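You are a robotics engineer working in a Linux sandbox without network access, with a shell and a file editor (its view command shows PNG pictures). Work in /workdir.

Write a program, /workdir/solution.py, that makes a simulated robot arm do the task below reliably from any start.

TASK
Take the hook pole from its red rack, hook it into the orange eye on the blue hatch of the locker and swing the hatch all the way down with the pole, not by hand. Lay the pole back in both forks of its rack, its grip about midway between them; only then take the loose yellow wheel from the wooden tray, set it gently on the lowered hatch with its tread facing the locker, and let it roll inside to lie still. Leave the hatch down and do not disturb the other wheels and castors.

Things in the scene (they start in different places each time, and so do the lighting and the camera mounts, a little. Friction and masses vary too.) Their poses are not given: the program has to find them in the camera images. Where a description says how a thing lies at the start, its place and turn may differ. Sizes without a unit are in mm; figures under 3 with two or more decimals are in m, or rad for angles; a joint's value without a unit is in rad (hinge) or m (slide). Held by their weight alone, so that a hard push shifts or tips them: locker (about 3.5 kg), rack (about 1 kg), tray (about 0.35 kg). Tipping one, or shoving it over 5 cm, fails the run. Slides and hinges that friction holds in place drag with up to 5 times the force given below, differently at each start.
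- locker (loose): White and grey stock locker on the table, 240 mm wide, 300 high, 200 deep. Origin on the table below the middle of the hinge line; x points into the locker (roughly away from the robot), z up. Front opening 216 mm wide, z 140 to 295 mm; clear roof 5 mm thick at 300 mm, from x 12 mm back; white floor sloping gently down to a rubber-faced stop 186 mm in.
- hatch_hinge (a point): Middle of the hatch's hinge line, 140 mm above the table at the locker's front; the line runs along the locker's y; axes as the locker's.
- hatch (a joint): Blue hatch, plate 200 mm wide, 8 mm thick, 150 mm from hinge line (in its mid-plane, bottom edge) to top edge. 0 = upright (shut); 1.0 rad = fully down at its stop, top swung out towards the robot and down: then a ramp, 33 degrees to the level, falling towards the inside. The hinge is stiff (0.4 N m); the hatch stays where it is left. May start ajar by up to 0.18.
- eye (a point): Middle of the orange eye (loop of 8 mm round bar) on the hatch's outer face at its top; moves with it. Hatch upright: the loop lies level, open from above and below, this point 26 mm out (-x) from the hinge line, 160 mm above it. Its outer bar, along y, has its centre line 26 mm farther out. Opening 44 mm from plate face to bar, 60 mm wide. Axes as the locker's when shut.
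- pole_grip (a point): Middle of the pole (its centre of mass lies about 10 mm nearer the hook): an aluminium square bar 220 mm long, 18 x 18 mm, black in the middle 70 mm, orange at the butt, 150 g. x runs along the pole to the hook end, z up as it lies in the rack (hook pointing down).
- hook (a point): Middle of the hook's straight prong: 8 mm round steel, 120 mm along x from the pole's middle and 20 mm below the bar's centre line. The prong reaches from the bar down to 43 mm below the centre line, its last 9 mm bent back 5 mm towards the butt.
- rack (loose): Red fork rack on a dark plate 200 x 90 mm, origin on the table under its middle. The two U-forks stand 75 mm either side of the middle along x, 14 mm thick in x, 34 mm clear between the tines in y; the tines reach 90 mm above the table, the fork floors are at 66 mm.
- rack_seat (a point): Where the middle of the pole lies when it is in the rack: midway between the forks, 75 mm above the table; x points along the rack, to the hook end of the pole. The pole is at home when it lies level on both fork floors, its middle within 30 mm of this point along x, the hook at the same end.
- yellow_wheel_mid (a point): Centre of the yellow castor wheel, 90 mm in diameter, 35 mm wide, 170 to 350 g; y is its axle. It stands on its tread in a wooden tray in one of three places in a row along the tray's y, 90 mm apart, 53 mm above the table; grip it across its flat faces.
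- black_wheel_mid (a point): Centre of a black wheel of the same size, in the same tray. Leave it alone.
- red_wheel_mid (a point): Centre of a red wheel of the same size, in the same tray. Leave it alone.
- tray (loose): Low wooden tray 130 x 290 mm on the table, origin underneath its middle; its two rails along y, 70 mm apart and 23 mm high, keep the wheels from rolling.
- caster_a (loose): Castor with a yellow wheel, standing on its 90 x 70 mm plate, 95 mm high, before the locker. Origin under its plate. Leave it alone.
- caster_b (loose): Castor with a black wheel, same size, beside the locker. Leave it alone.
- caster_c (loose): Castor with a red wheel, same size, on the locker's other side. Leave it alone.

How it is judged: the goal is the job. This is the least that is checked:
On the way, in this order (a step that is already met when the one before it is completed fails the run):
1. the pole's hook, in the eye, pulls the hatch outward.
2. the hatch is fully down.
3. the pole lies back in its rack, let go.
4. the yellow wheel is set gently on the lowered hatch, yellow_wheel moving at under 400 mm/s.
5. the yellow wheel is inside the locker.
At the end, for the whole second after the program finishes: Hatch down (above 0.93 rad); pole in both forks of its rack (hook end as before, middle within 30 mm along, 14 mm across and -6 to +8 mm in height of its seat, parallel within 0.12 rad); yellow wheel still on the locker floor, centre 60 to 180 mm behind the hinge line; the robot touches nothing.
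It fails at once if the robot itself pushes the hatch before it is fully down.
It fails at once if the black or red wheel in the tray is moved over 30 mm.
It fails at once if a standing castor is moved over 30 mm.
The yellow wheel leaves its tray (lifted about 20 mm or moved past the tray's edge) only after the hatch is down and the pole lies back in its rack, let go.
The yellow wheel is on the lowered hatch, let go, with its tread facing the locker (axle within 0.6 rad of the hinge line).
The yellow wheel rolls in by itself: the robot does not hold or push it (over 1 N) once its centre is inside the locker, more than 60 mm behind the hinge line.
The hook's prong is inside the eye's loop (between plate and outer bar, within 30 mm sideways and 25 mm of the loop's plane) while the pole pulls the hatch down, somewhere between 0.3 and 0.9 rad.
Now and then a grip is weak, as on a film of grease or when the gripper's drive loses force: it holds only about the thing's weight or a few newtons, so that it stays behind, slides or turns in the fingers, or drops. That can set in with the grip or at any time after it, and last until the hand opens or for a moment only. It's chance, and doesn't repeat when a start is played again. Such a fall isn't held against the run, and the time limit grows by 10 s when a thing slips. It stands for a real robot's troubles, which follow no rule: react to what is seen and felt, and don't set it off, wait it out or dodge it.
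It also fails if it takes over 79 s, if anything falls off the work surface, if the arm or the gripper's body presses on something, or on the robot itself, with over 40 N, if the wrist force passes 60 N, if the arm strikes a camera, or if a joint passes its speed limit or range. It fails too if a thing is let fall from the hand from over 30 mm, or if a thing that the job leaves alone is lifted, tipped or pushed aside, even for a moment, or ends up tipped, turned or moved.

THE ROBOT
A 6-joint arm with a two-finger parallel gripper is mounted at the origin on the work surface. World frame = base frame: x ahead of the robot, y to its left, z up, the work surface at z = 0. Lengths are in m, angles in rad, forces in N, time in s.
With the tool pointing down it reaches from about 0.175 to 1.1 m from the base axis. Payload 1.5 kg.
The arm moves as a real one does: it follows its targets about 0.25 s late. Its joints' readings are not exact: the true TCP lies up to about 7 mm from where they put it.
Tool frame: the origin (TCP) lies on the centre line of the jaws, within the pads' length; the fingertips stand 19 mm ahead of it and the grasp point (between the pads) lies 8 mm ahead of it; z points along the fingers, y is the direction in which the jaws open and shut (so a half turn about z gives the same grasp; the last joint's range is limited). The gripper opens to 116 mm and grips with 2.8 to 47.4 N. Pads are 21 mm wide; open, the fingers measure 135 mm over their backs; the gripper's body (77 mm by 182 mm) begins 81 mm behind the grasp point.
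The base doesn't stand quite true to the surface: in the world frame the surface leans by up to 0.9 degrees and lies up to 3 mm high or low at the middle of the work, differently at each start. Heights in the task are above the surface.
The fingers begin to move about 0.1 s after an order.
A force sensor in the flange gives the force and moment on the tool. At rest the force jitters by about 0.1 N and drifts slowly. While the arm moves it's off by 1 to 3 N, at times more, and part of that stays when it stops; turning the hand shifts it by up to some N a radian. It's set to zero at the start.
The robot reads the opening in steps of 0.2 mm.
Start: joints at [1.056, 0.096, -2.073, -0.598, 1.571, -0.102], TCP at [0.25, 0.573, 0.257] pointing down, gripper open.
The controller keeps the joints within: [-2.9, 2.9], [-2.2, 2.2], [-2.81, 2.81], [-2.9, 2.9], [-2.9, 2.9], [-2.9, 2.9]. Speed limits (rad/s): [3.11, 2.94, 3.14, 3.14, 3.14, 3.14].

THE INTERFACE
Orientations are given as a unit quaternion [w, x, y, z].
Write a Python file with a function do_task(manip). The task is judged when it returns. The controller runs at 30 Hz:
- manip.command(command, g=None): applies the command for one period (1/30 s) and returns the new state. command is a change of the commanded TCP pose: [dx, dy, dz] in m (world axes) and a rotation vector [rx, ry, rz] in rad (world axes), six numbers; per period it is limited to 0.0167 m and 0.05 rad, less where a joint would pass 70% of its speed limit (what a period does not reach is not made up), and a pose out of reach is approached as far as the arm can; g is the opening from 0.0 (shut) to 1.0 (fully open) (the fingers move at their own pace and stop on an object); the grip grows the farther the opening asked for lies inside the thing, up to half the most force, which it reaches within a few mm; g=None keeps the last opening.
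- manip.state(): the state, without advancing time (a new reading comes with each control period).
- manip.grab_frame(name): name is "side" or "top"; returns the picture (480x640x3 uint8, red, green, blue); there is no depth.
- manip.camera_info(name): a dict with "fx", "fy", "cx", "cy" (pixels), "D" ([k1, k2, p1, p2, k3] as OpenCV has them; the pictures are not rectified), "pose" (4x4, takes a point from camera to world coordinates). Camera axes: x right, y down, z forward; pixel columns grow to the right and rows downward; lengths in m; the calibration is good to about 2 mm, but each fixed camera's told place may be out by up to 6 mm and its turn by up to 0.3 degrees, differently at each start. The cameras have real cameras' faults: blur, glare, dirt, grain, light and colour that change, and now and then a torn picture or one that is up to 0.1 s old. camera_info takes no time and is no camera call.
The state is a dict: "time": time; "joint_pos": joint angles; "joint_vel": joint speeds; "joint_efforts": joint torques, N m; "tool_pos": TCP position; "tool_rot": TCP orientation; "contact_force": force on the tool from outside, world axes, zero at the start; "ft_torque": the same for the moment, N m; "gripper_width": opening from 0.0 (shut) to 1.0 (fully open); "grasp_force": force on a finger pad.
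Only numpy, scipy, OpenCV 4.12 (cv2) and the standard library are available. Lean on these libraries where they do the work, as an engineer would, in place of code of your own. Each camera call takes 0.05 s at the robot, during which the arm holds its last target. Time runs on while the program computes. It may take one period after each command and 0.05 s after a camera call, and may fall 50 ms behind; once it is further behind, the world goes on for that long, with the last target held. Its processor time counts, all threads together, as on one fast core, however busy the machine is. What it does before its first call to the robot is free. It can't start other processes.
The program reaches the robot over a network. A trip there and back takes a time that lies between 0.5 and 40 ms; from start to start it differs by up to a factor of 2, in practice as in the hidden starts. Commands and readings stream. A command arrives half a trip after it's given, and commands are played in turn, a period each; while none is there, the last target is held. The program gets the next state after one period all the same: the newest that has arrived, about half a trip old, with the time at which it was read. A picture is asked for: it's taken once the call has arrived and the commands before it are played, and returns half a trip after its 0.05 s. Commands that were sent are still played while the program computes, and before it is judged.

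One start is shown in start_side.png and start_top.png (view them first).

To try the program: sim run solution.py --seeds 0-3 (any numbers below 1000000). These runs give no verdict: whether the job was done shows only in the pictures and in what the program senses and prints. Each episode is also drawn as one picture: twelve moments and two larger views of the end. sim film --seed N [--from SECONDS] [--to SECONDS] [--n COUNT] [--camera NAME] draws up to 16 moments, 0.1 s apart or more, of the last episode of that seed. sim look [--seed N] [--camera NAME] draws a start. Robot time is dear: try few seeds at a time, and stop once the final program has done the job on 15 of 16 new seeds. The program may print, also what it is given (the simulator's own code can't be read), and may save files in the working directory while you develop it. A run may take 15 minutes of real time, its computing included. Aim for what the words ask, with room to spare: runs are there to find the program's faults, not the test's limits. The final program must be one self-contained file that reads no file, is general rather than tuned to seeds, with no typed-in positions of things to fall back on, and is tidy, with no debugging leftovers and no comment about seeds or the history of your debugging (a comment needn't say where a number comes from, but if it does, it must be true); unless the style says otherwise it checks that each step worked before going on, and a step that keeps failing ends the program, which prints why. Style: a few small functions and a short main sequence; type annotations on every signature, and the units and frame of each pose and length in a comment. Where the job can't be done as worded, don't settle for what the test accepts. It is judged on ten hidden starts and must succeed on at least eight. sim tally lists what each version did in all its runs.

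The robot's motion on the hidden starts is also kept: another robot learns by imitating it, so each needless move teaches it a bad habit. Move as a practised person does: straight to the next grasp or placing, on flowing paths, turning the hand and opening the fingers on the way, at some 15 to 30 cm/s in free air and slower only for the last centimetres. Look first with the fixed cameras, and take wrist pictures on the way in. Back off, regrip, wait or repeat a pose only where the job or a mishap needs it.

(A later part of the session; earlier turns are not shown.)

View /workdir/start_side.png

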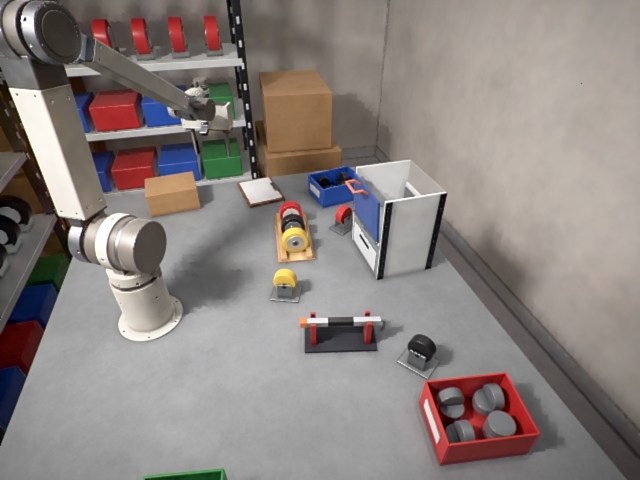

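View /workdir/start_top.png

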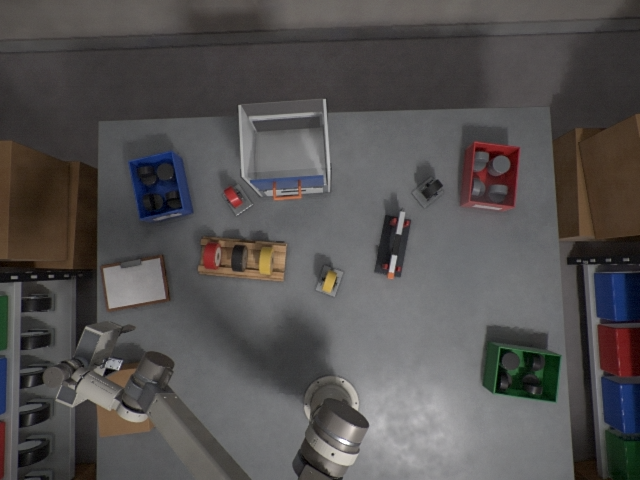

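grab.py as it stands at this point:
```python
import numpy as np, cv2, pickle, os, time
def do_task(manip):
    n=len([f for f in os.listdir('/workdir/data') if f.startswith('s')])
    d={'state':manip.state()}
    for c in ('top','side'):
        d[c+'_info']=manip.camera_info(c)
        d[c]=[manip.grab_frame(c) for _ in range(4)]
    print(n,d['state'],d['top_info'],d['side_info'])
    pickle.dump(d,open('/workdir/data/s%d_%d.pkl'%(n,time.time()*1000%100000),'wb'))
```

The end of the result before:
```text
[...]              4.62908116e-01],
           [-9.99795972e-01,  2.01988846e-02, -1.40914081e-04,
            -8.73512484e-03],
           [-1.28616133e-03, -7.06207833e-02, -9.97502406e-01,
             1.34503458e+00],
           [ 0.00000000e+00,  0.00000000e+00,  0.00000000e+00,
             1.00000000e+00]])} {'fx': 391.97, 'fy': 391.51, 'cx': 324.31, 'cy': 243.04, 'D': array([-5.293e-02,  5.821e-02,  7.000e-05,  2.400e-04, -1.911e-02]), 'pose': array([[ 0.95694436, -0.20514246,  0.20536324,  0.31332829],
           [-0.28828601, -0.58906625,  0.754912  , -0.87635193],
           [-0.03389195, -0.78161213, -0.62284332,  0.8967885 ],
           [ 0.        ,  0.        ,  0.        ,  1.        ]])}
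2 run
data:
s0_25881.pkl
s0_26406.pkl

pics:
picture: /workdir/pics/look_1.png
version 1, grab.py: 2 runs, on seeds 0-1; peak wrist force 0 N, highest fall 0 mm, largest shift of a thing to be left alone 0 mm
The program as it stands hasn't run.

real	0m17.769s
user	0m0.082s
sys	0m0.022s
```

```bash
cd /workdir; rm data/*; cat > grab.py <<'E'
import numpy as np, cv2, pickle, os, time
def do_task(manip):
    d={'state':manip.state()}
    for c in ('top','side'):
        d[c+'_info']=manip.camera_info(c)
        d[c]=[manip.grab_frame(c) for _ in range(3)]
    n='%d'%(abs(d['top_info']['pose'][0,3])*1e7)
    print('FILE',n)
    pickle.dump(d,open('/workdir/data/%s.pkl'%n,'wb'))
E
sim run grab.py --seeds 0-11 > g.log; awk '/^seed/{s=$2;sub(":","",s)} /FILE/{print "mv data/"$2".pkl data/s"s".pkl"}' g.log | sh; ls data
python3 -c "
import pickle,cv2,numpy as np
for c in ('top','side'):
    ims=[pickle.load(open(f'data/s{i}.pkl','rb'))[c][0][:,:,::-1] for i in range(12)]
    cv2.imwrite(f'all_{c}.png',np.vstack([np.hstack(ims[i*3:i*3+3]) for i in range(4)]))
"
```

View /workdir/all_top.png

View /workdir/all_side.png

```text
s0.pkl
s1.pkl
s10.pkl
s11.pkl
s2.pkl
s3.pkl
s4.pkl
s5.pkl
s6.pkl
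s7.pkl
s8.pkl
s9.pkl
```

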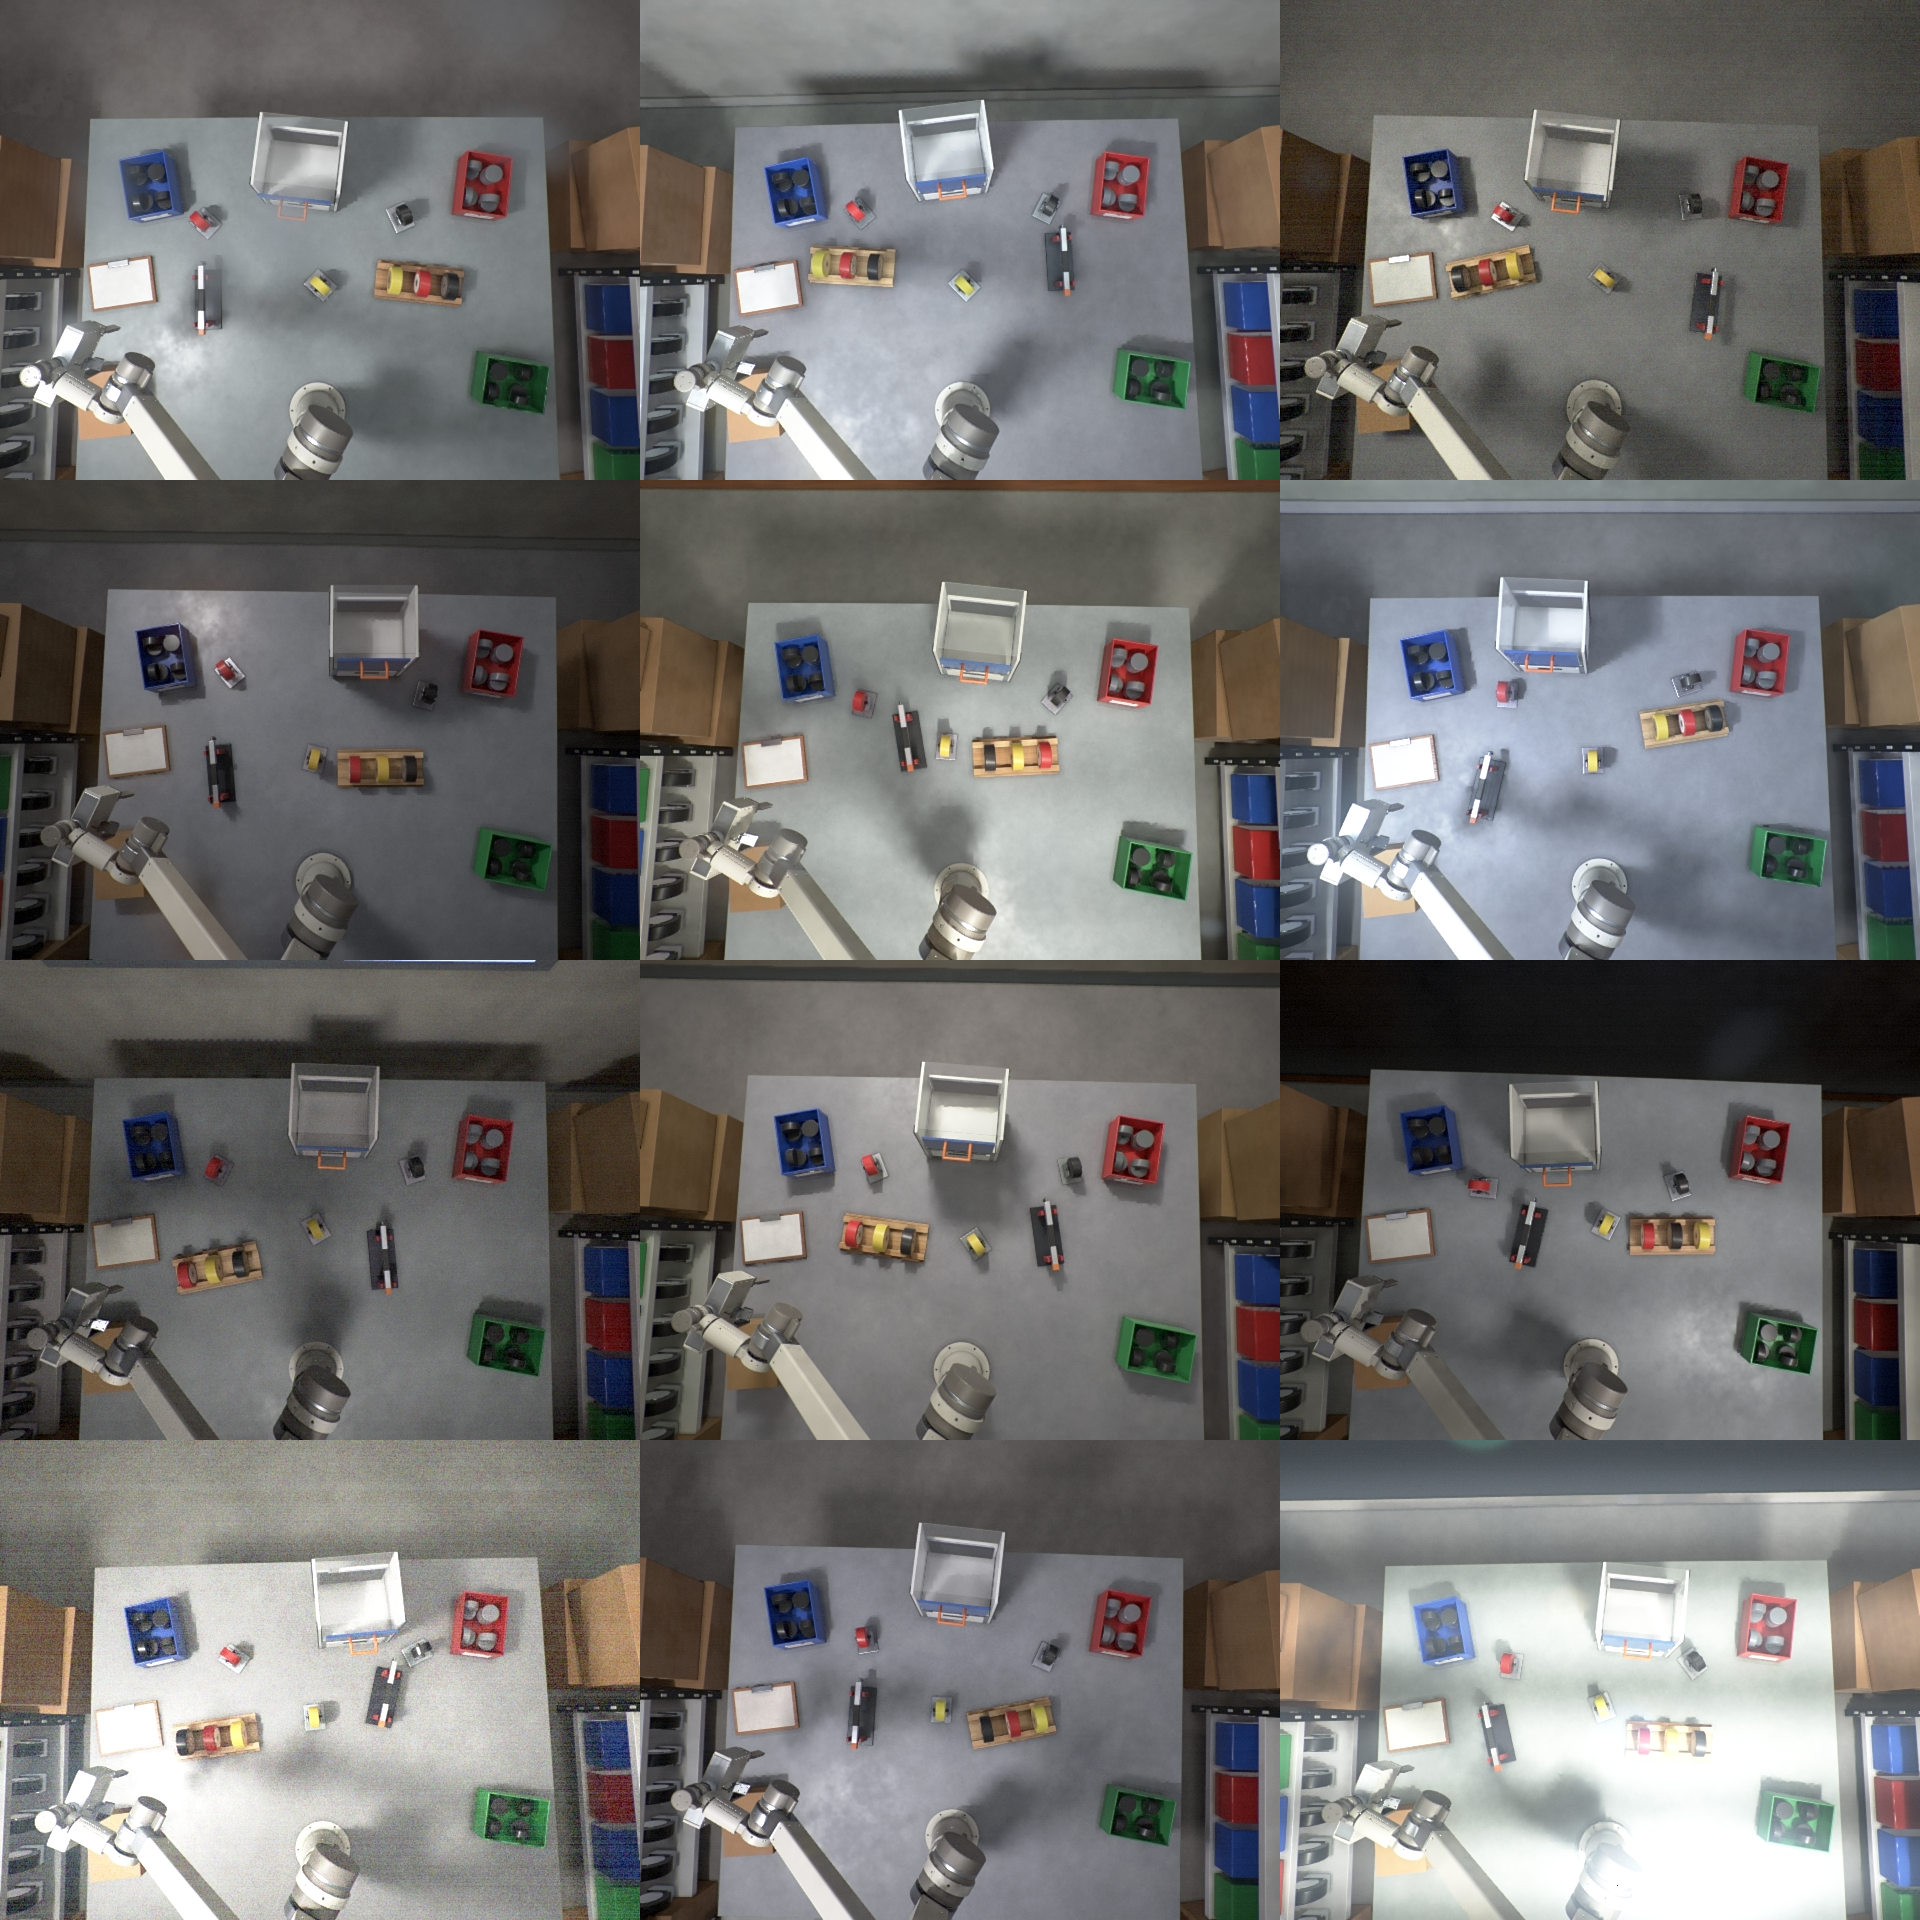

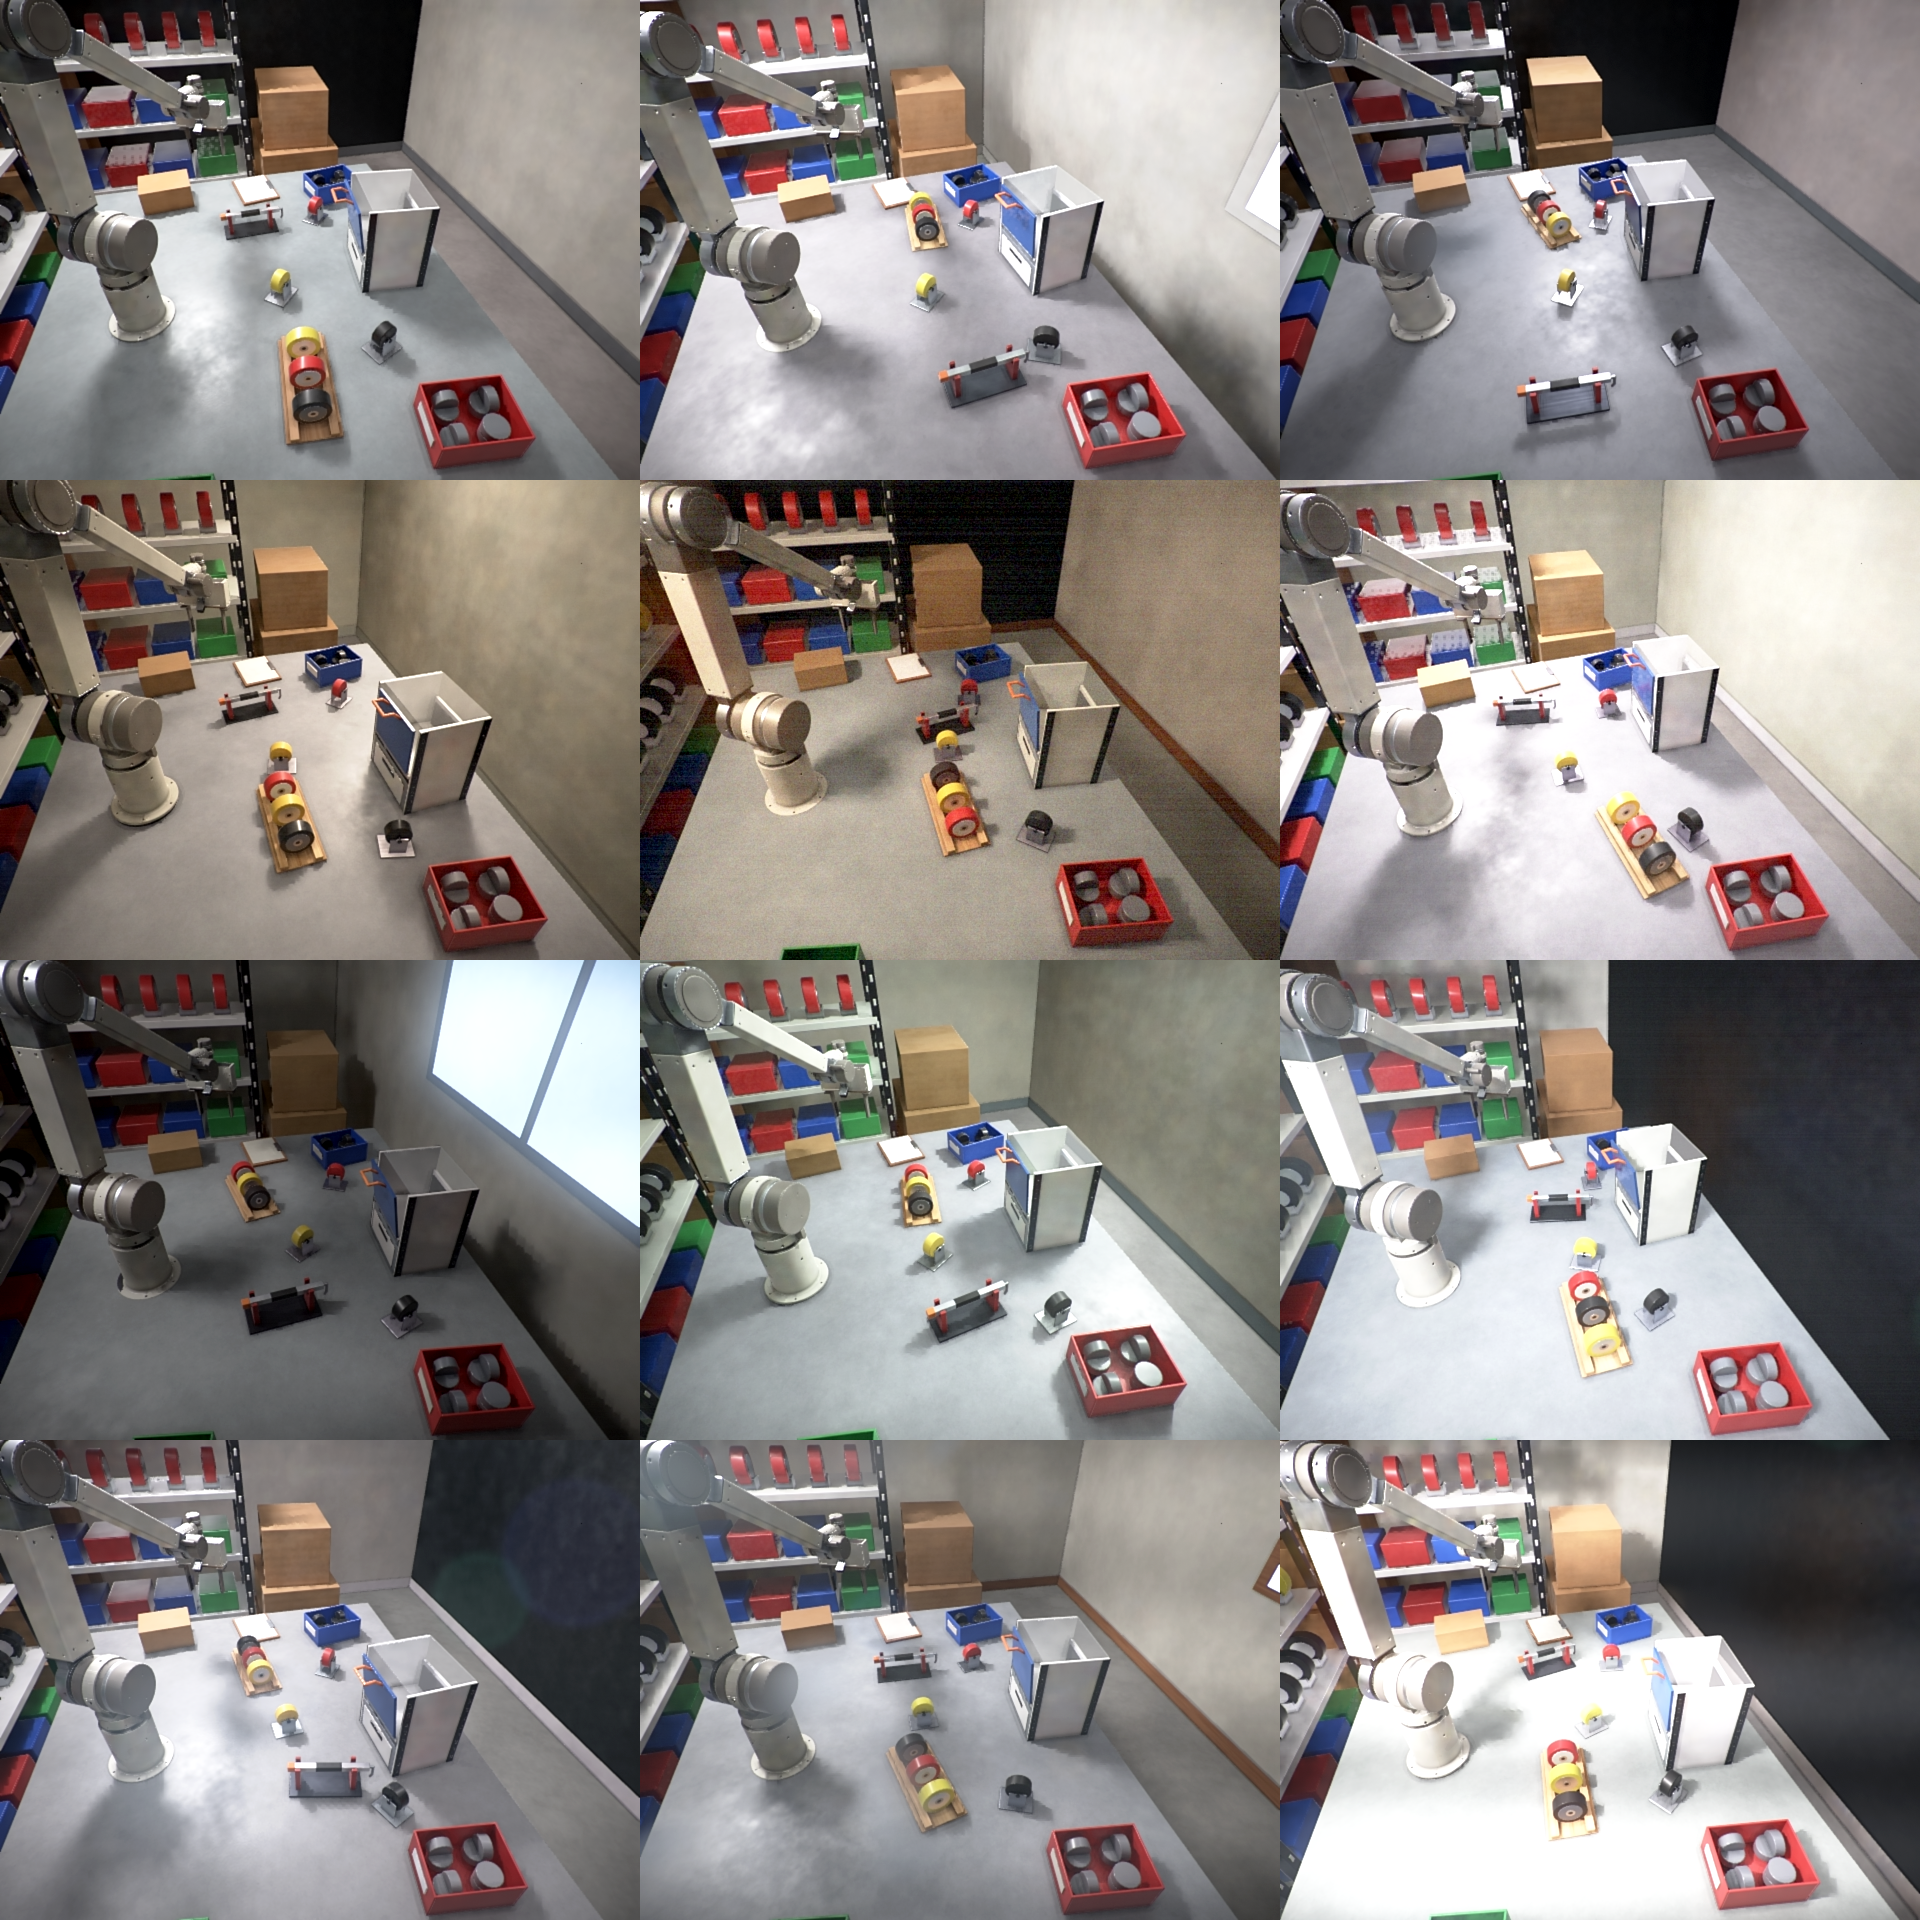

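```bash
cd /workdir; python3 -c "
import pickle,cv2,numpy as np
def im(i,c): return np.mean(pickle.load(open(f'data/s{i}.pkl','rb'))[c],0).astype(np.uint8)[:,:,::-1]
z=lambda a,s:cv2.resize(a,None,fx=s,fy=s,interpolation=cv2.INTER_CUBIC)
cv2.imwrite('a.png',np.vstack([z(im(7,'top')[90:330,170:470],5),z(im(11,'top')[110:350,170:470],5)]))
cv2.imwrite('b.png',np.vstack([z(im(7,'side')[150:390,220:480],6),z(im(3,'side')[180:400,230:490],6)]))
"
```

View /workdir/a.png

View /workdir/b.png

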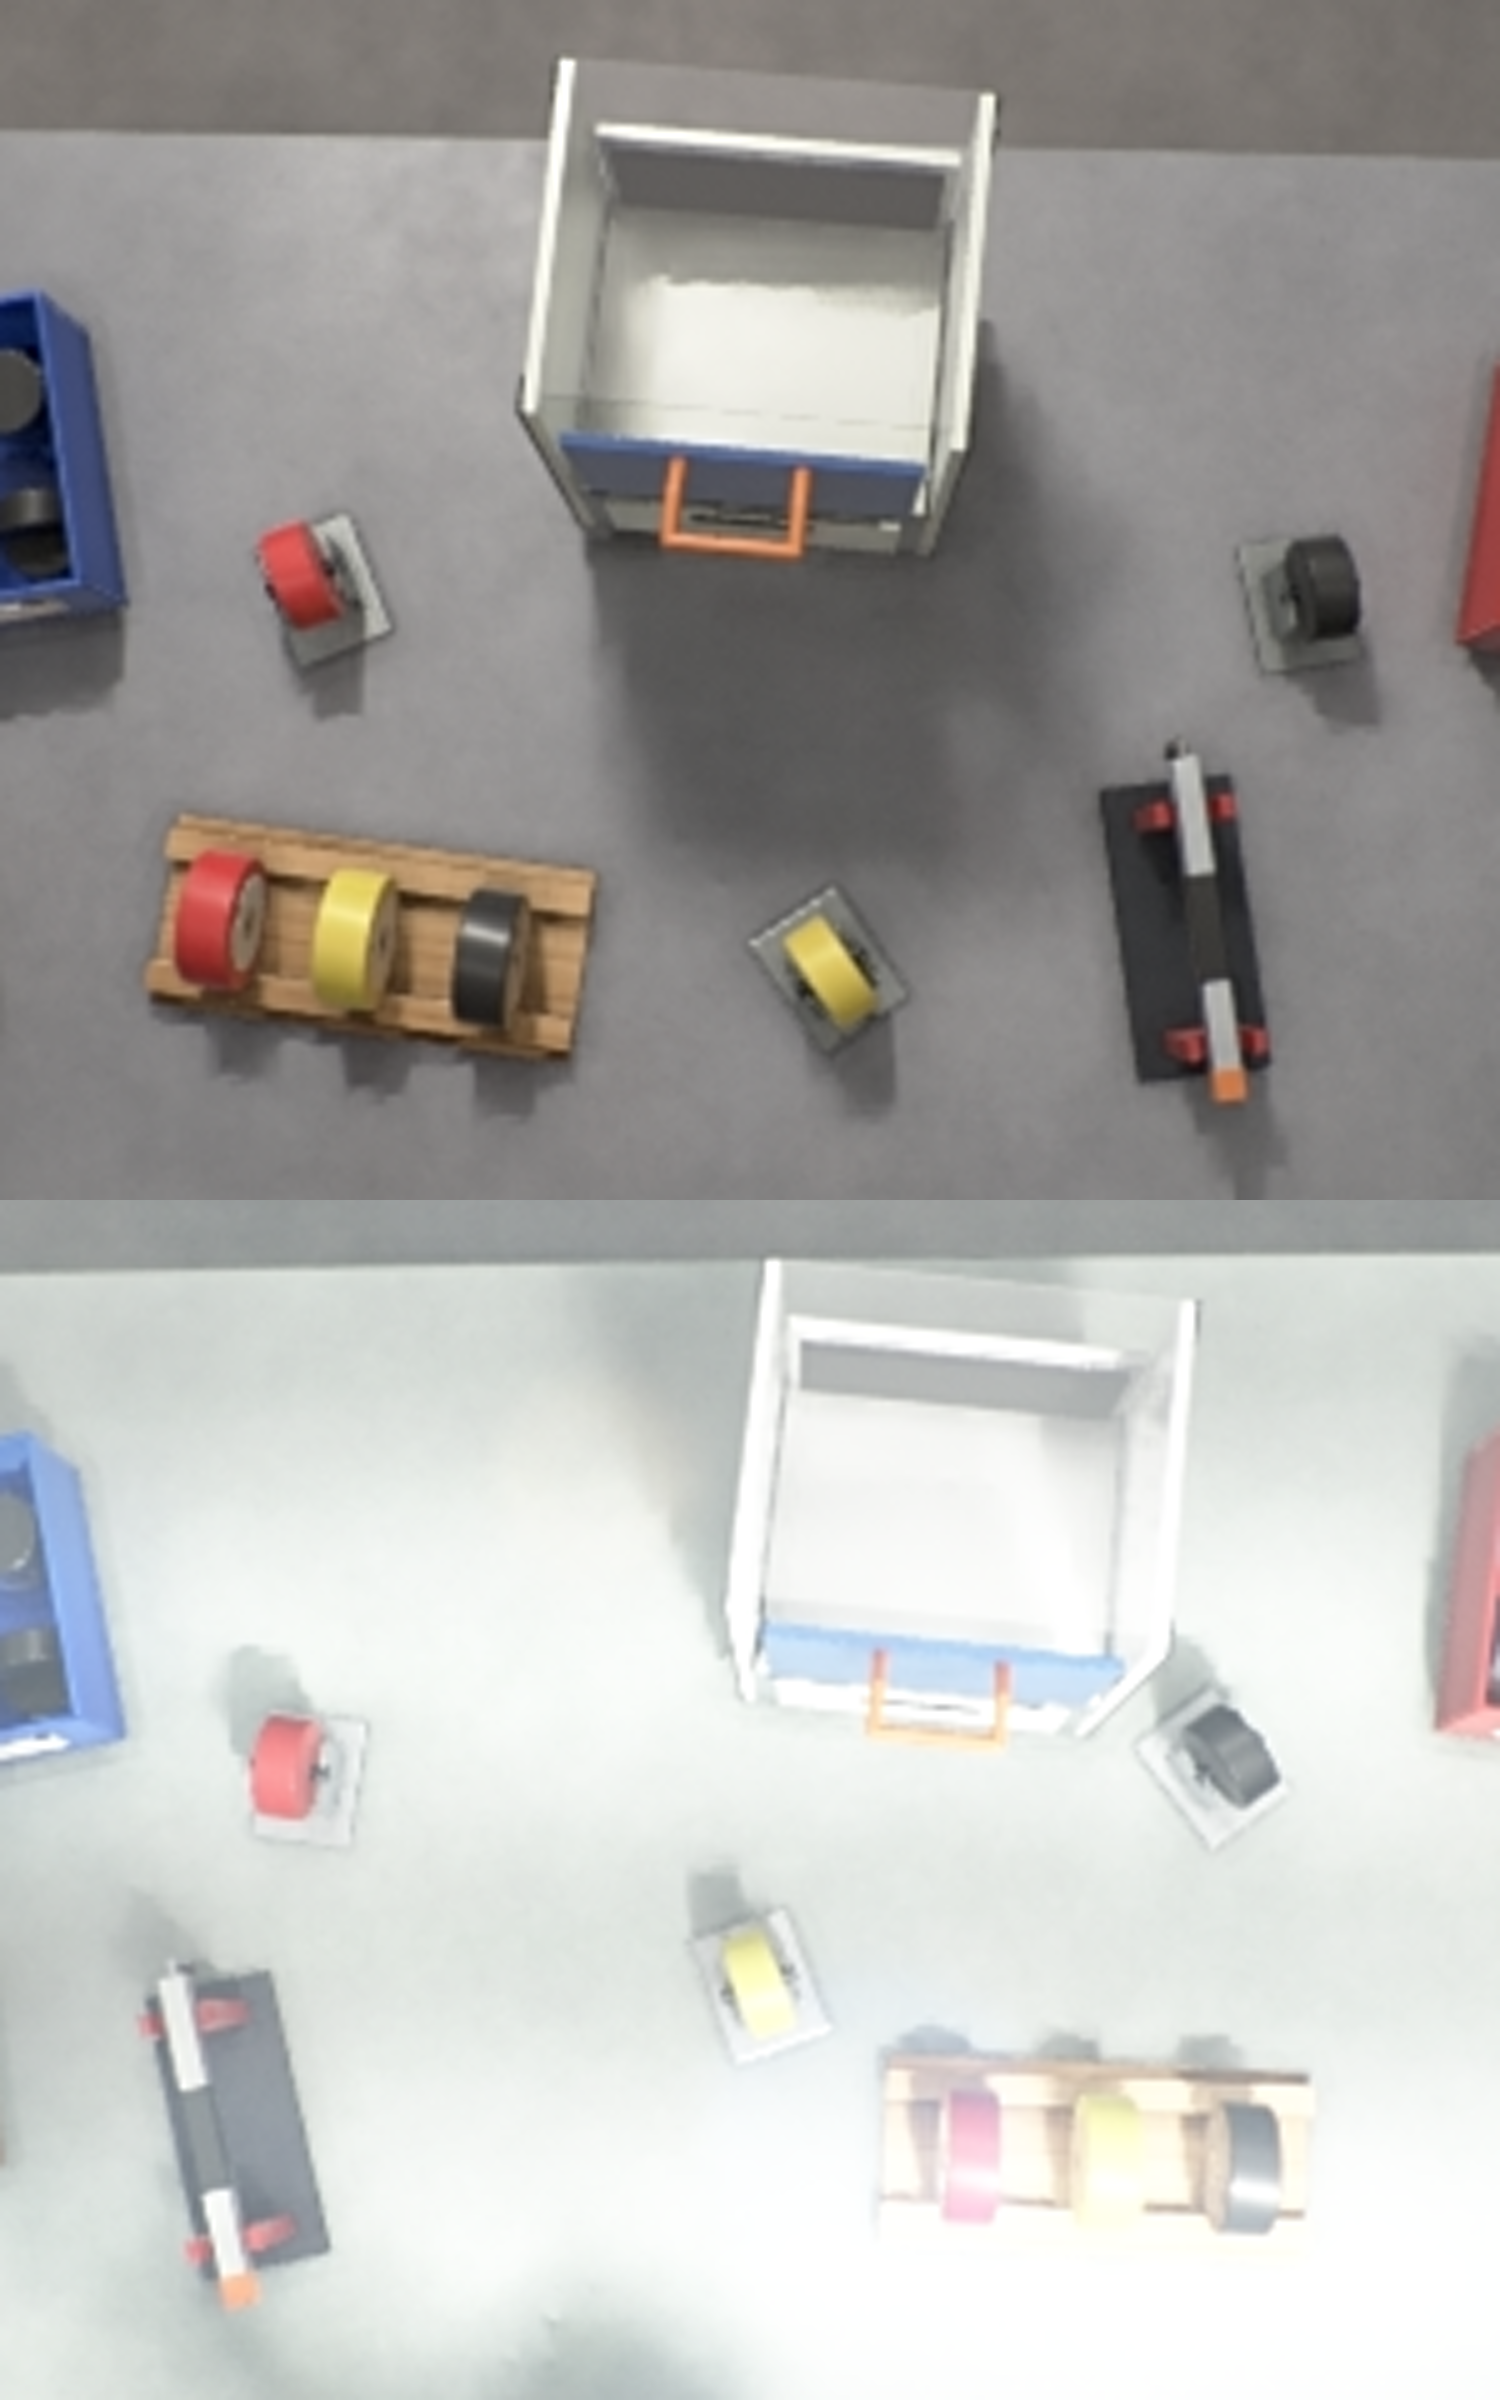

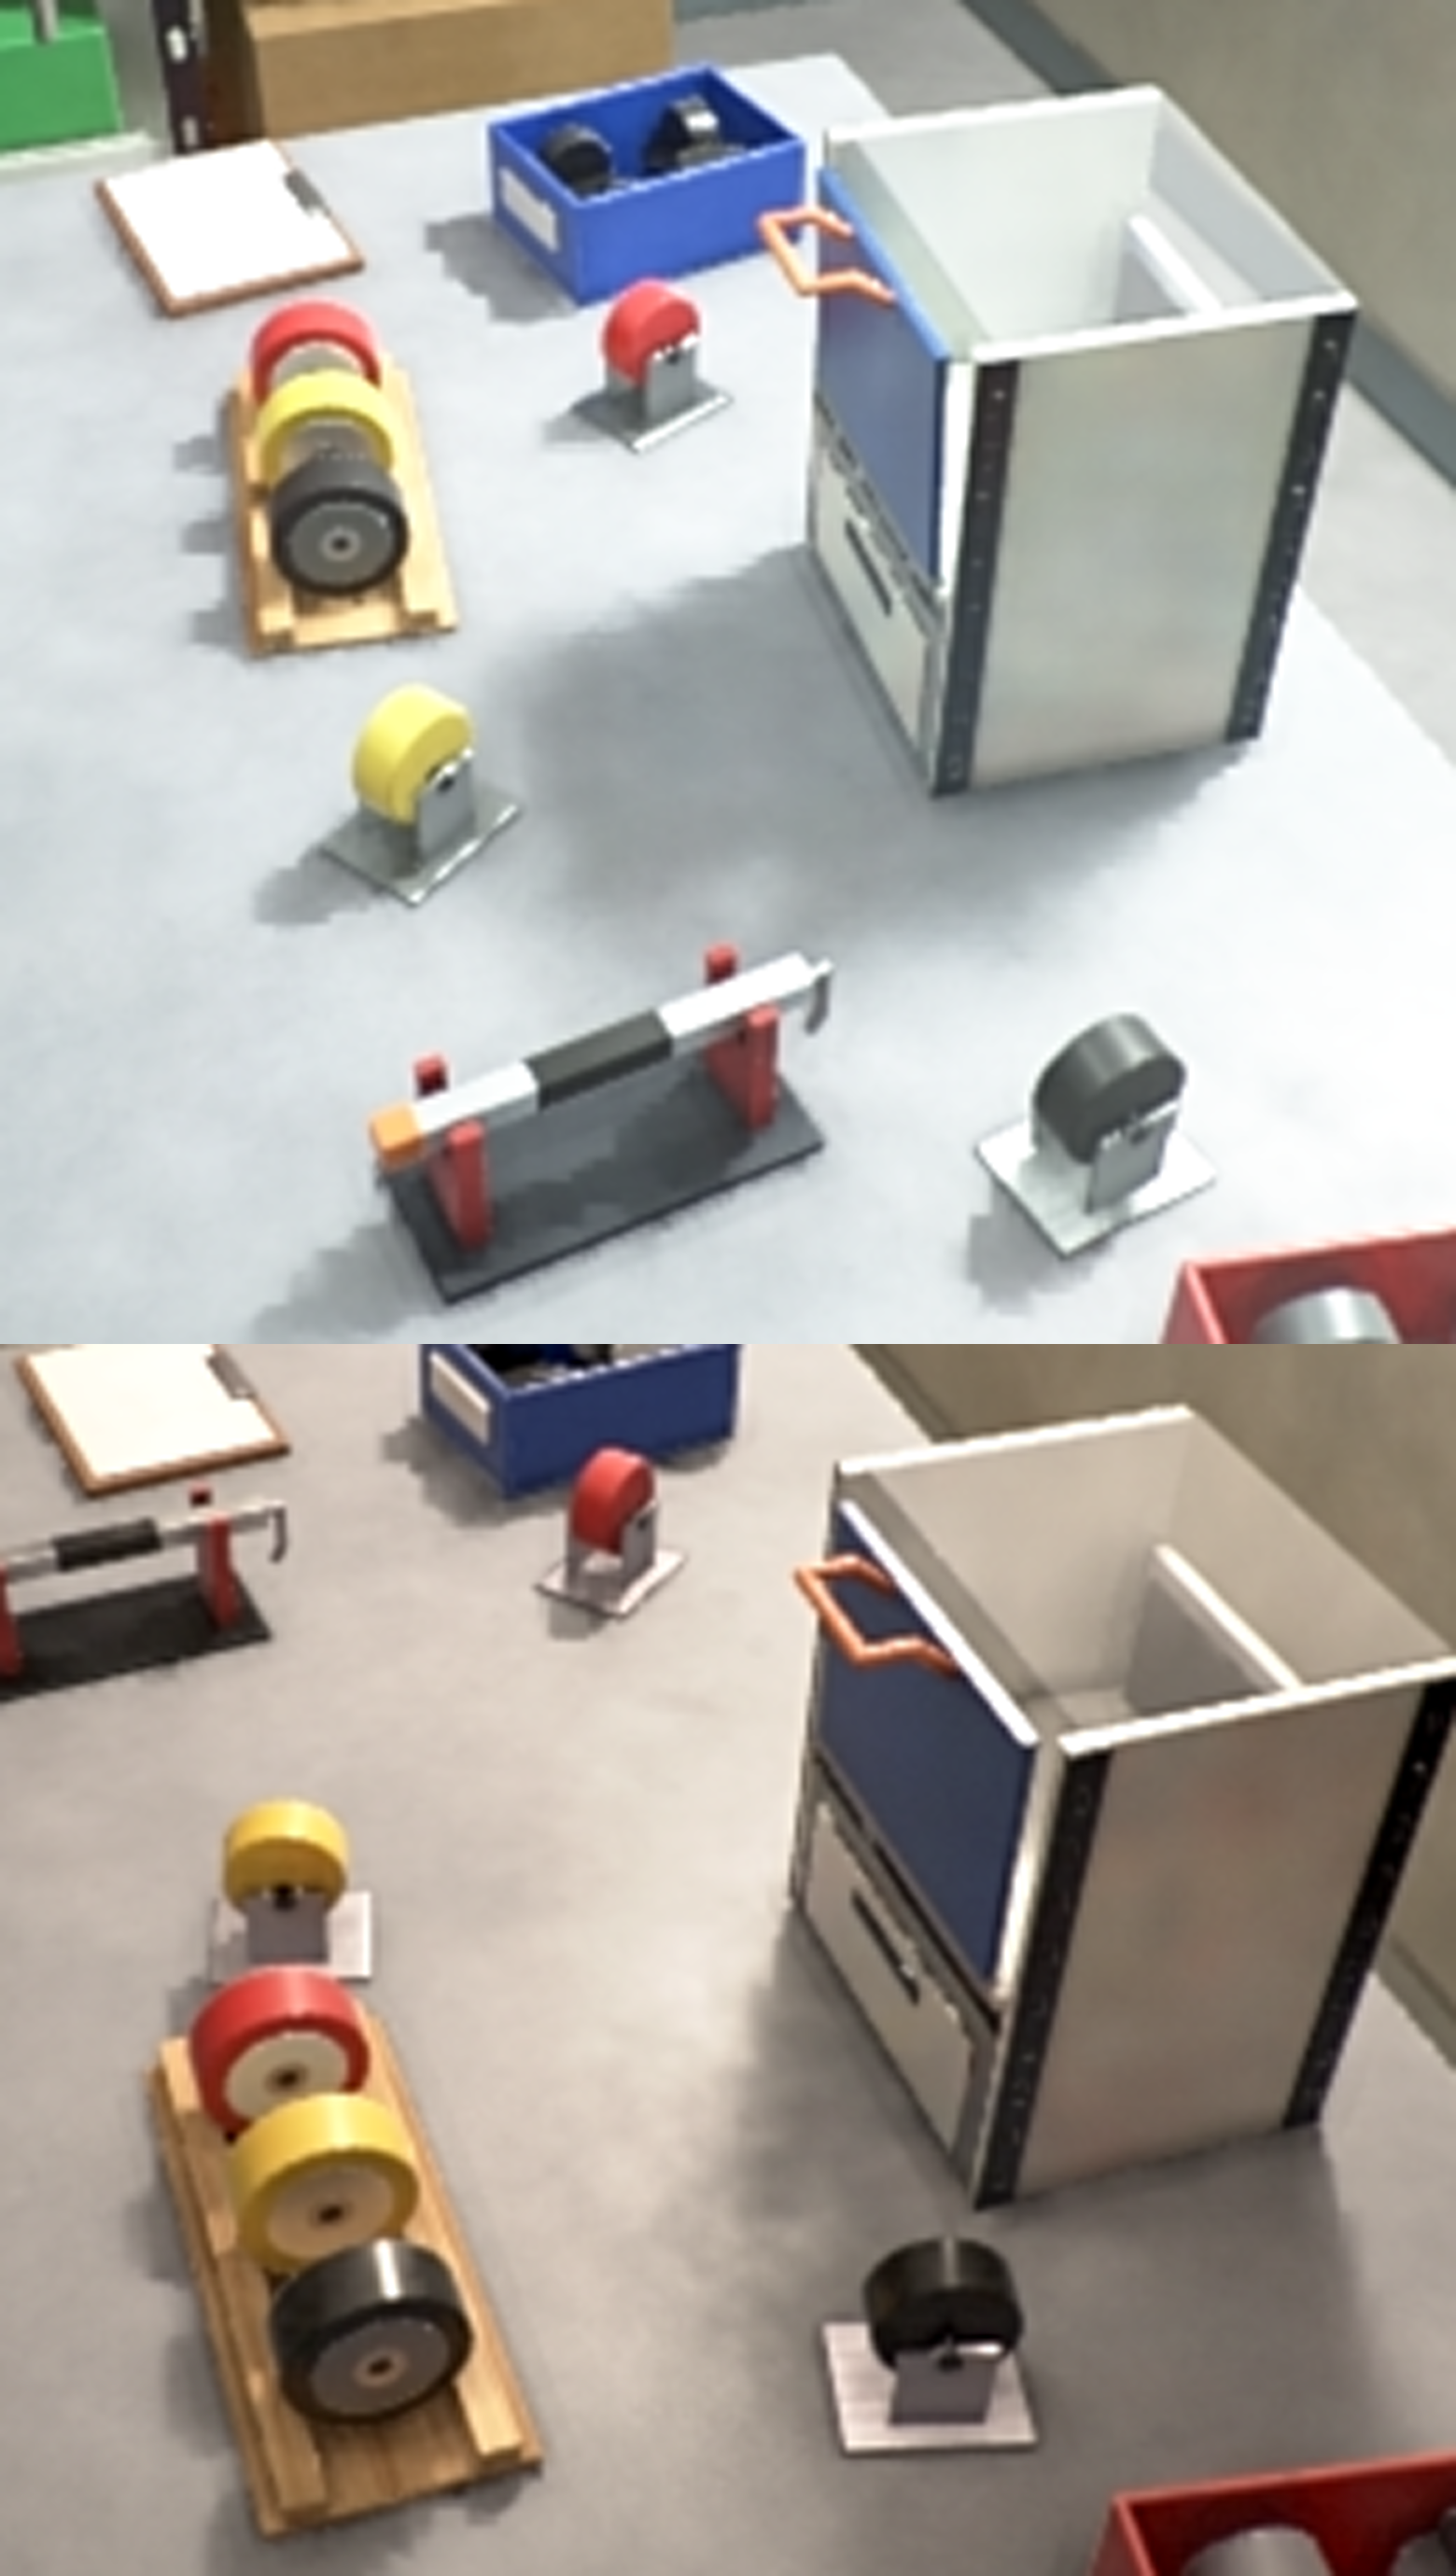

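```bash
cd /workdir; cat > vis.py <<'E'
from __future__ import annotations
import itertools
from dataclasses import dataclass
from typing import Any, Callable, Sequence
import cv2
import numpy as np
from scipy.optimize import least_squares
from scipy.spatial import ConvexHull
from scipy.spatial.transform import Rotation
cv2.setNumThreads(1)
Array = np.ndarray

def pose(x=0.,y=0.,z=0.,yaw=0.,pitch=0.,roll=0.):
    m=np.eye(4); m[:3,:3]=Rotation.from_euler('ZYX',[yaw,pitch,roll]).as_matrix(); m[:3,3]=x,y,z
    return m
def apply(m,p): return np.asarray(p)@m[:3,:3].T+m[:3,3]

def opponent(rgb):
    r,g,b=np.moveaxis(np.asarray(rgb,np.float32),-1,0)
    return np.stack([(r+g+b)/6,r-g,(r+g)/2-b],-1)

COL=dict(table=(135,135,135),dark=(40,40,42),red=(185,45,45),orange=(225,120,55),metal=(190,190,190),blue=(55,80,150),
 white=(190,190,185),wood=(175,130,80),yellow=(205,185,55),hub=(150,140,125))

@dataclass
class Part:
    link:int
    colour:str
    corners:Array
    def __post_init__(s):
        s.planes=np.unique(ConvexHull(s.corners).equations.round(6),axis=0)
def box(link,colour,x,y,z): return Part(link,colour,np.array(list(itertools.product(x,y,z)))/1000)
def rod(link,colour,a,b,r,n=8):
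    a,b=np.array(a,float),np.array(b,float)
    u,v=np.linalg.svd((b-a)[None])[2][1:]
    t=(np.arange(n)+.5)*2*np.pi/n
    ring=r*(np.outer(np.cos(t),u)+np.outer(np.sin(t),v))
    return Part(link,colour,np.vstack([a+ring,b+ring])/1000)

def pole_parts(k):
    s=(-9,9)
    return [box(k,'orange',(-110,-92),s,s),box(k,'metal',(-92,-35),s,s),box(k,'dark',(-35,35),s,s),box(k,'metal',(35,110),s,s)]
RACK=[box(0,'dark',(-100,100),(-45,45),(0,6))]+[box(0,'red',(x-7,x+7),y,z) for x in(-75,75) for y,z in(((-27,-17),(6,90)),((17,27),(6,90)),((-17,17),(6,66)))]+pole_parts(1)
def rack_links(q):
    b=pose(q[0],q[1],0,q[2]); return [b,b@pose(q[3],q[4],.075,q[5])]
HATCH=[box(1,'blue',(-4,4),(-100,100),(0,150)),rod(1,'orange',(-52,-38,160),(-52,38,160),4)]+[rod(1,'orange',(a[0],y,a[1]),(b[0],y,b[1]),4) for y in(-34,34) for a,b in(((-52,160),(-24,160)),((-24,160),(-4,144)))]
LOCKER=HATCH+[box(0,'white',(0,200),y,(0,300)) for y in((-120,-108),(108,120))]+[box(0,'dark',x,y,(0,298)) for x in((-1,20),(180,201)) for y in((-122,-119),(119,122))]
def locker_links(q):
    b=pose(q[0],q[1],0,q[2]); return [b,b@pose(0,0,.14,0,-q[3])]
def wheel_parts(k,c): return [rod(k,c,(0,-17.5,0),(0,17.5,0),45,20),rod(k,'hub',(0,-18,0),(0,18,0),31,12)]
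def tray_parts(order):
    return [box(0,'wood',(-65,65),(-145,145),(0,8))]+[box(0,'wood',x,(-145,145),(8,23)) for x in((-55,-35),(35,55))]+[p for k,c in enumerate(order) for p in wheel_parts(k+1,c)]
def tray_links(q):
    b=pose(q[0],q[1],0,q[2]); return [b]+[b@pose(0,.09*(k-1)+q[3+k],.053) for k in range(3)]

class View:
    def __init__(s,info,frames):
        s.K=np.array([[info['fx'],0,info['cx']],[0,info['fy'],info['cy']],[0,0,1]])
        s.pose=np.array(info['pose']); s.P=s.K@np.linalg.inv(s.pose)[:3]
        rgb=cv2.undistort(np.median(frames,0).astype(np.float32),s.K,np.array(info['D']))
        gx,gy=np.meshgrid(np.linspace(.2,.7,30),np.linspace(-.4,.4,40))
        s.img=rgb
        t=np.median(s.sample(np.stack([gx,gy,0*gx],-1).reshape(-1,3)),0)
        s.rgb=rgb*(135/t)
        s.img=cv2.GaussianBlur(opponent(s.rgb),(0,0),.6)
    def project(s,p):
        h=p@s.P[:,:3].T+s.P[:,3]; return h[...,:2]/h[...,2:]
    def sample(s,p):
        uv=s.project(p).astype(np.float32)
        return cv2.remap(s.img,uv.reshape(-1,*uv.shape[-2:]),None,cv2.INTER_LINEAR,borderMode=cv2.BORDER_REPLICATE).reshape(p.shape)

def cast(parts,links,o,d):
    """returns depth, part idx, face"""
    depth=np.full(len(d),np.inf); hit=np.full(len(d),-1); face=np.zeros(len(d),int)
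    for i,p in enumerate(parts):
        pl=p.planes@np.linalg.inv(links[p.link])
        den=pl[:,:3]@d.T+1e-12; t=-(pl[:,:3]@np.atleast_2d(o).T+pl[:,3:])/den
        ent=np.where(den<0,t,-np.inf); tin=ent.max(0)
        ok=(tin<np.where(den>0,t,np.inf).min(0))&(tin<depth)
        depth[ok]=tin[ok]; hit[ok]=i
        if len(pl)==6: face[ok]=ent[:,ok].argmax(0)
        else: face[ok]=0
    return depth,hit,face

def render(view,parts,links,margin=3):
    uv=view.project(np.vstack([apply(links[p.link],p.corners) for p in parts]))
    lo,hi=np.floor(uv.min(0))-margin,np.ceil(uv.max(0))+margin+1
    u,v=np.meshgrid(np.arange(lo[0],hi[0]),np.arange(lo[1],hi[1]))
    d=np.stack([u,v,u*0+1],-1).reshape(-1,3)@np.linalg.inv(view.P[:,:3]).T
    o=view.pose[:3,3]
    depth,hit,face=cast(parts,links,o,d)
    return u,v,o,d,depth,hit,face
E
cat > ov.py <<'E'
from vis import *
import pickle
def load(i):
    d=pickle.load(open(f'data/s{i}.pkl','rb'))
    return [View(d[c+'_info'],d[c]) for c in('top','side')]
def overlay(view,parts,links,S=6,size=None):
    import copy
    uv=view.project(np.vstack([apply(links[p.link],p.corners) for p in parts]))
    c=(uv.min(0)+uv.max(0))/2; n=size or int((uv.max(0)-uv.min(0)).max()+16)
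    lo=np.round(c-n/2)
    A=np.array([[S,0,-lo[0]*S],[0,S,-lo[1]*S],[0,0,1.]])
    im=cv2.warpAffine(np.clip(view.rgb,0,255).astype(np.uint8),A[:2],(n*S,n*S),flags=cv2.INTER_CUBIC)
    u,v=np.meshgrid(np.arange(n*S),np.arange(n*S))
    d=np.stack([u,v,u*0+1],-1).reshape(-1,3)@np.linalg.inv(A@view.P[:,:3]).T
    _,h,f=cast(parts,links,view.pose[:3,3],d)
    g=(h*8+f).reshape(u.shape); e=(g!=np.roll(g,1,0))|(g!=np.roll(g,1,1))
    im[e]=(0,255,0)
    return im[:,:,::-1]
E
cat >> vis.py <<'E'

GRID=.005
def search(view,parts,links,yaws,xr=(.15,.85),yr=(-.55,.55),n=3):
    """coarse NCC search in the top view"""
    xy=np.vstack([apply(links[p.link],p.corners) for p in parts])[:,:2]
    lo,hi=xy.min(0)-.02,xy.max(0)+.02
    gx,gy=np.meshgrid(np.arange(lo[0],hi[0],.004),np.arange(lo[1],hi[1],.004))
    o=np.stack([gx,gy,gx*0+1],-1).reshape(-1,3)
    depth,hit,_=cast(parts,links,o,np.tile([0,0,-1.],(len(o),1)))
    names=np.array([p.colour for p in parts]+['table'])[hit]
    return o,depth,hit,names
E
python3 -c "
from ov import *
for i in range(12):
    print(i,[v.pose[:3,3].round(3) for v in load(i)])
"
```

```text
0 [array([ 0.464, -0.031,  1.326]), array([ 0.303, -0.899,  0.874])]
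1 [array([ 0.463, -0.009,  1.345]), array([ 0.313, -0.876,  0.897])]
2 [array([ 0.454, -0.007,  1.349]), array([ 0.296, -0.883,  0.905])]
3 [array([ 0.451, -0.016,  1.347]), array([ 0.269, -0.871,  0.87 ])]
4 [array([ 0.459, -0.019,  1.351]), array([ 0.326, -0.902,  0.915])]
5 [array([ 0.457, -0.015,  1.334]), array([ 0.285, -0.892,  0.887])]
6 [array([ 0.498, -0.027,  1.34 ]), array([ 0.312, -0.893,  0.895])]
7 [array([ 0.434, -0.035,  1.329]), array([ 0.278, -0.907,  0.888])]
8 [array([0.485, 0.   , 1.34 ]), array([ 0.322, -0.889,  0.92 ])]
9 [array([ 0.47 , -0.003,  1.349]), array([ 0.325, -0.87 ,  0.908])]
10 [array([ 0.497, -0.027,  1.356]), array([ 0.329, -0.878,  0.917])]
11 [array([ 0.445, -0.011,  1.351]), array([ 0.304, -0.889,  0.922])]
```

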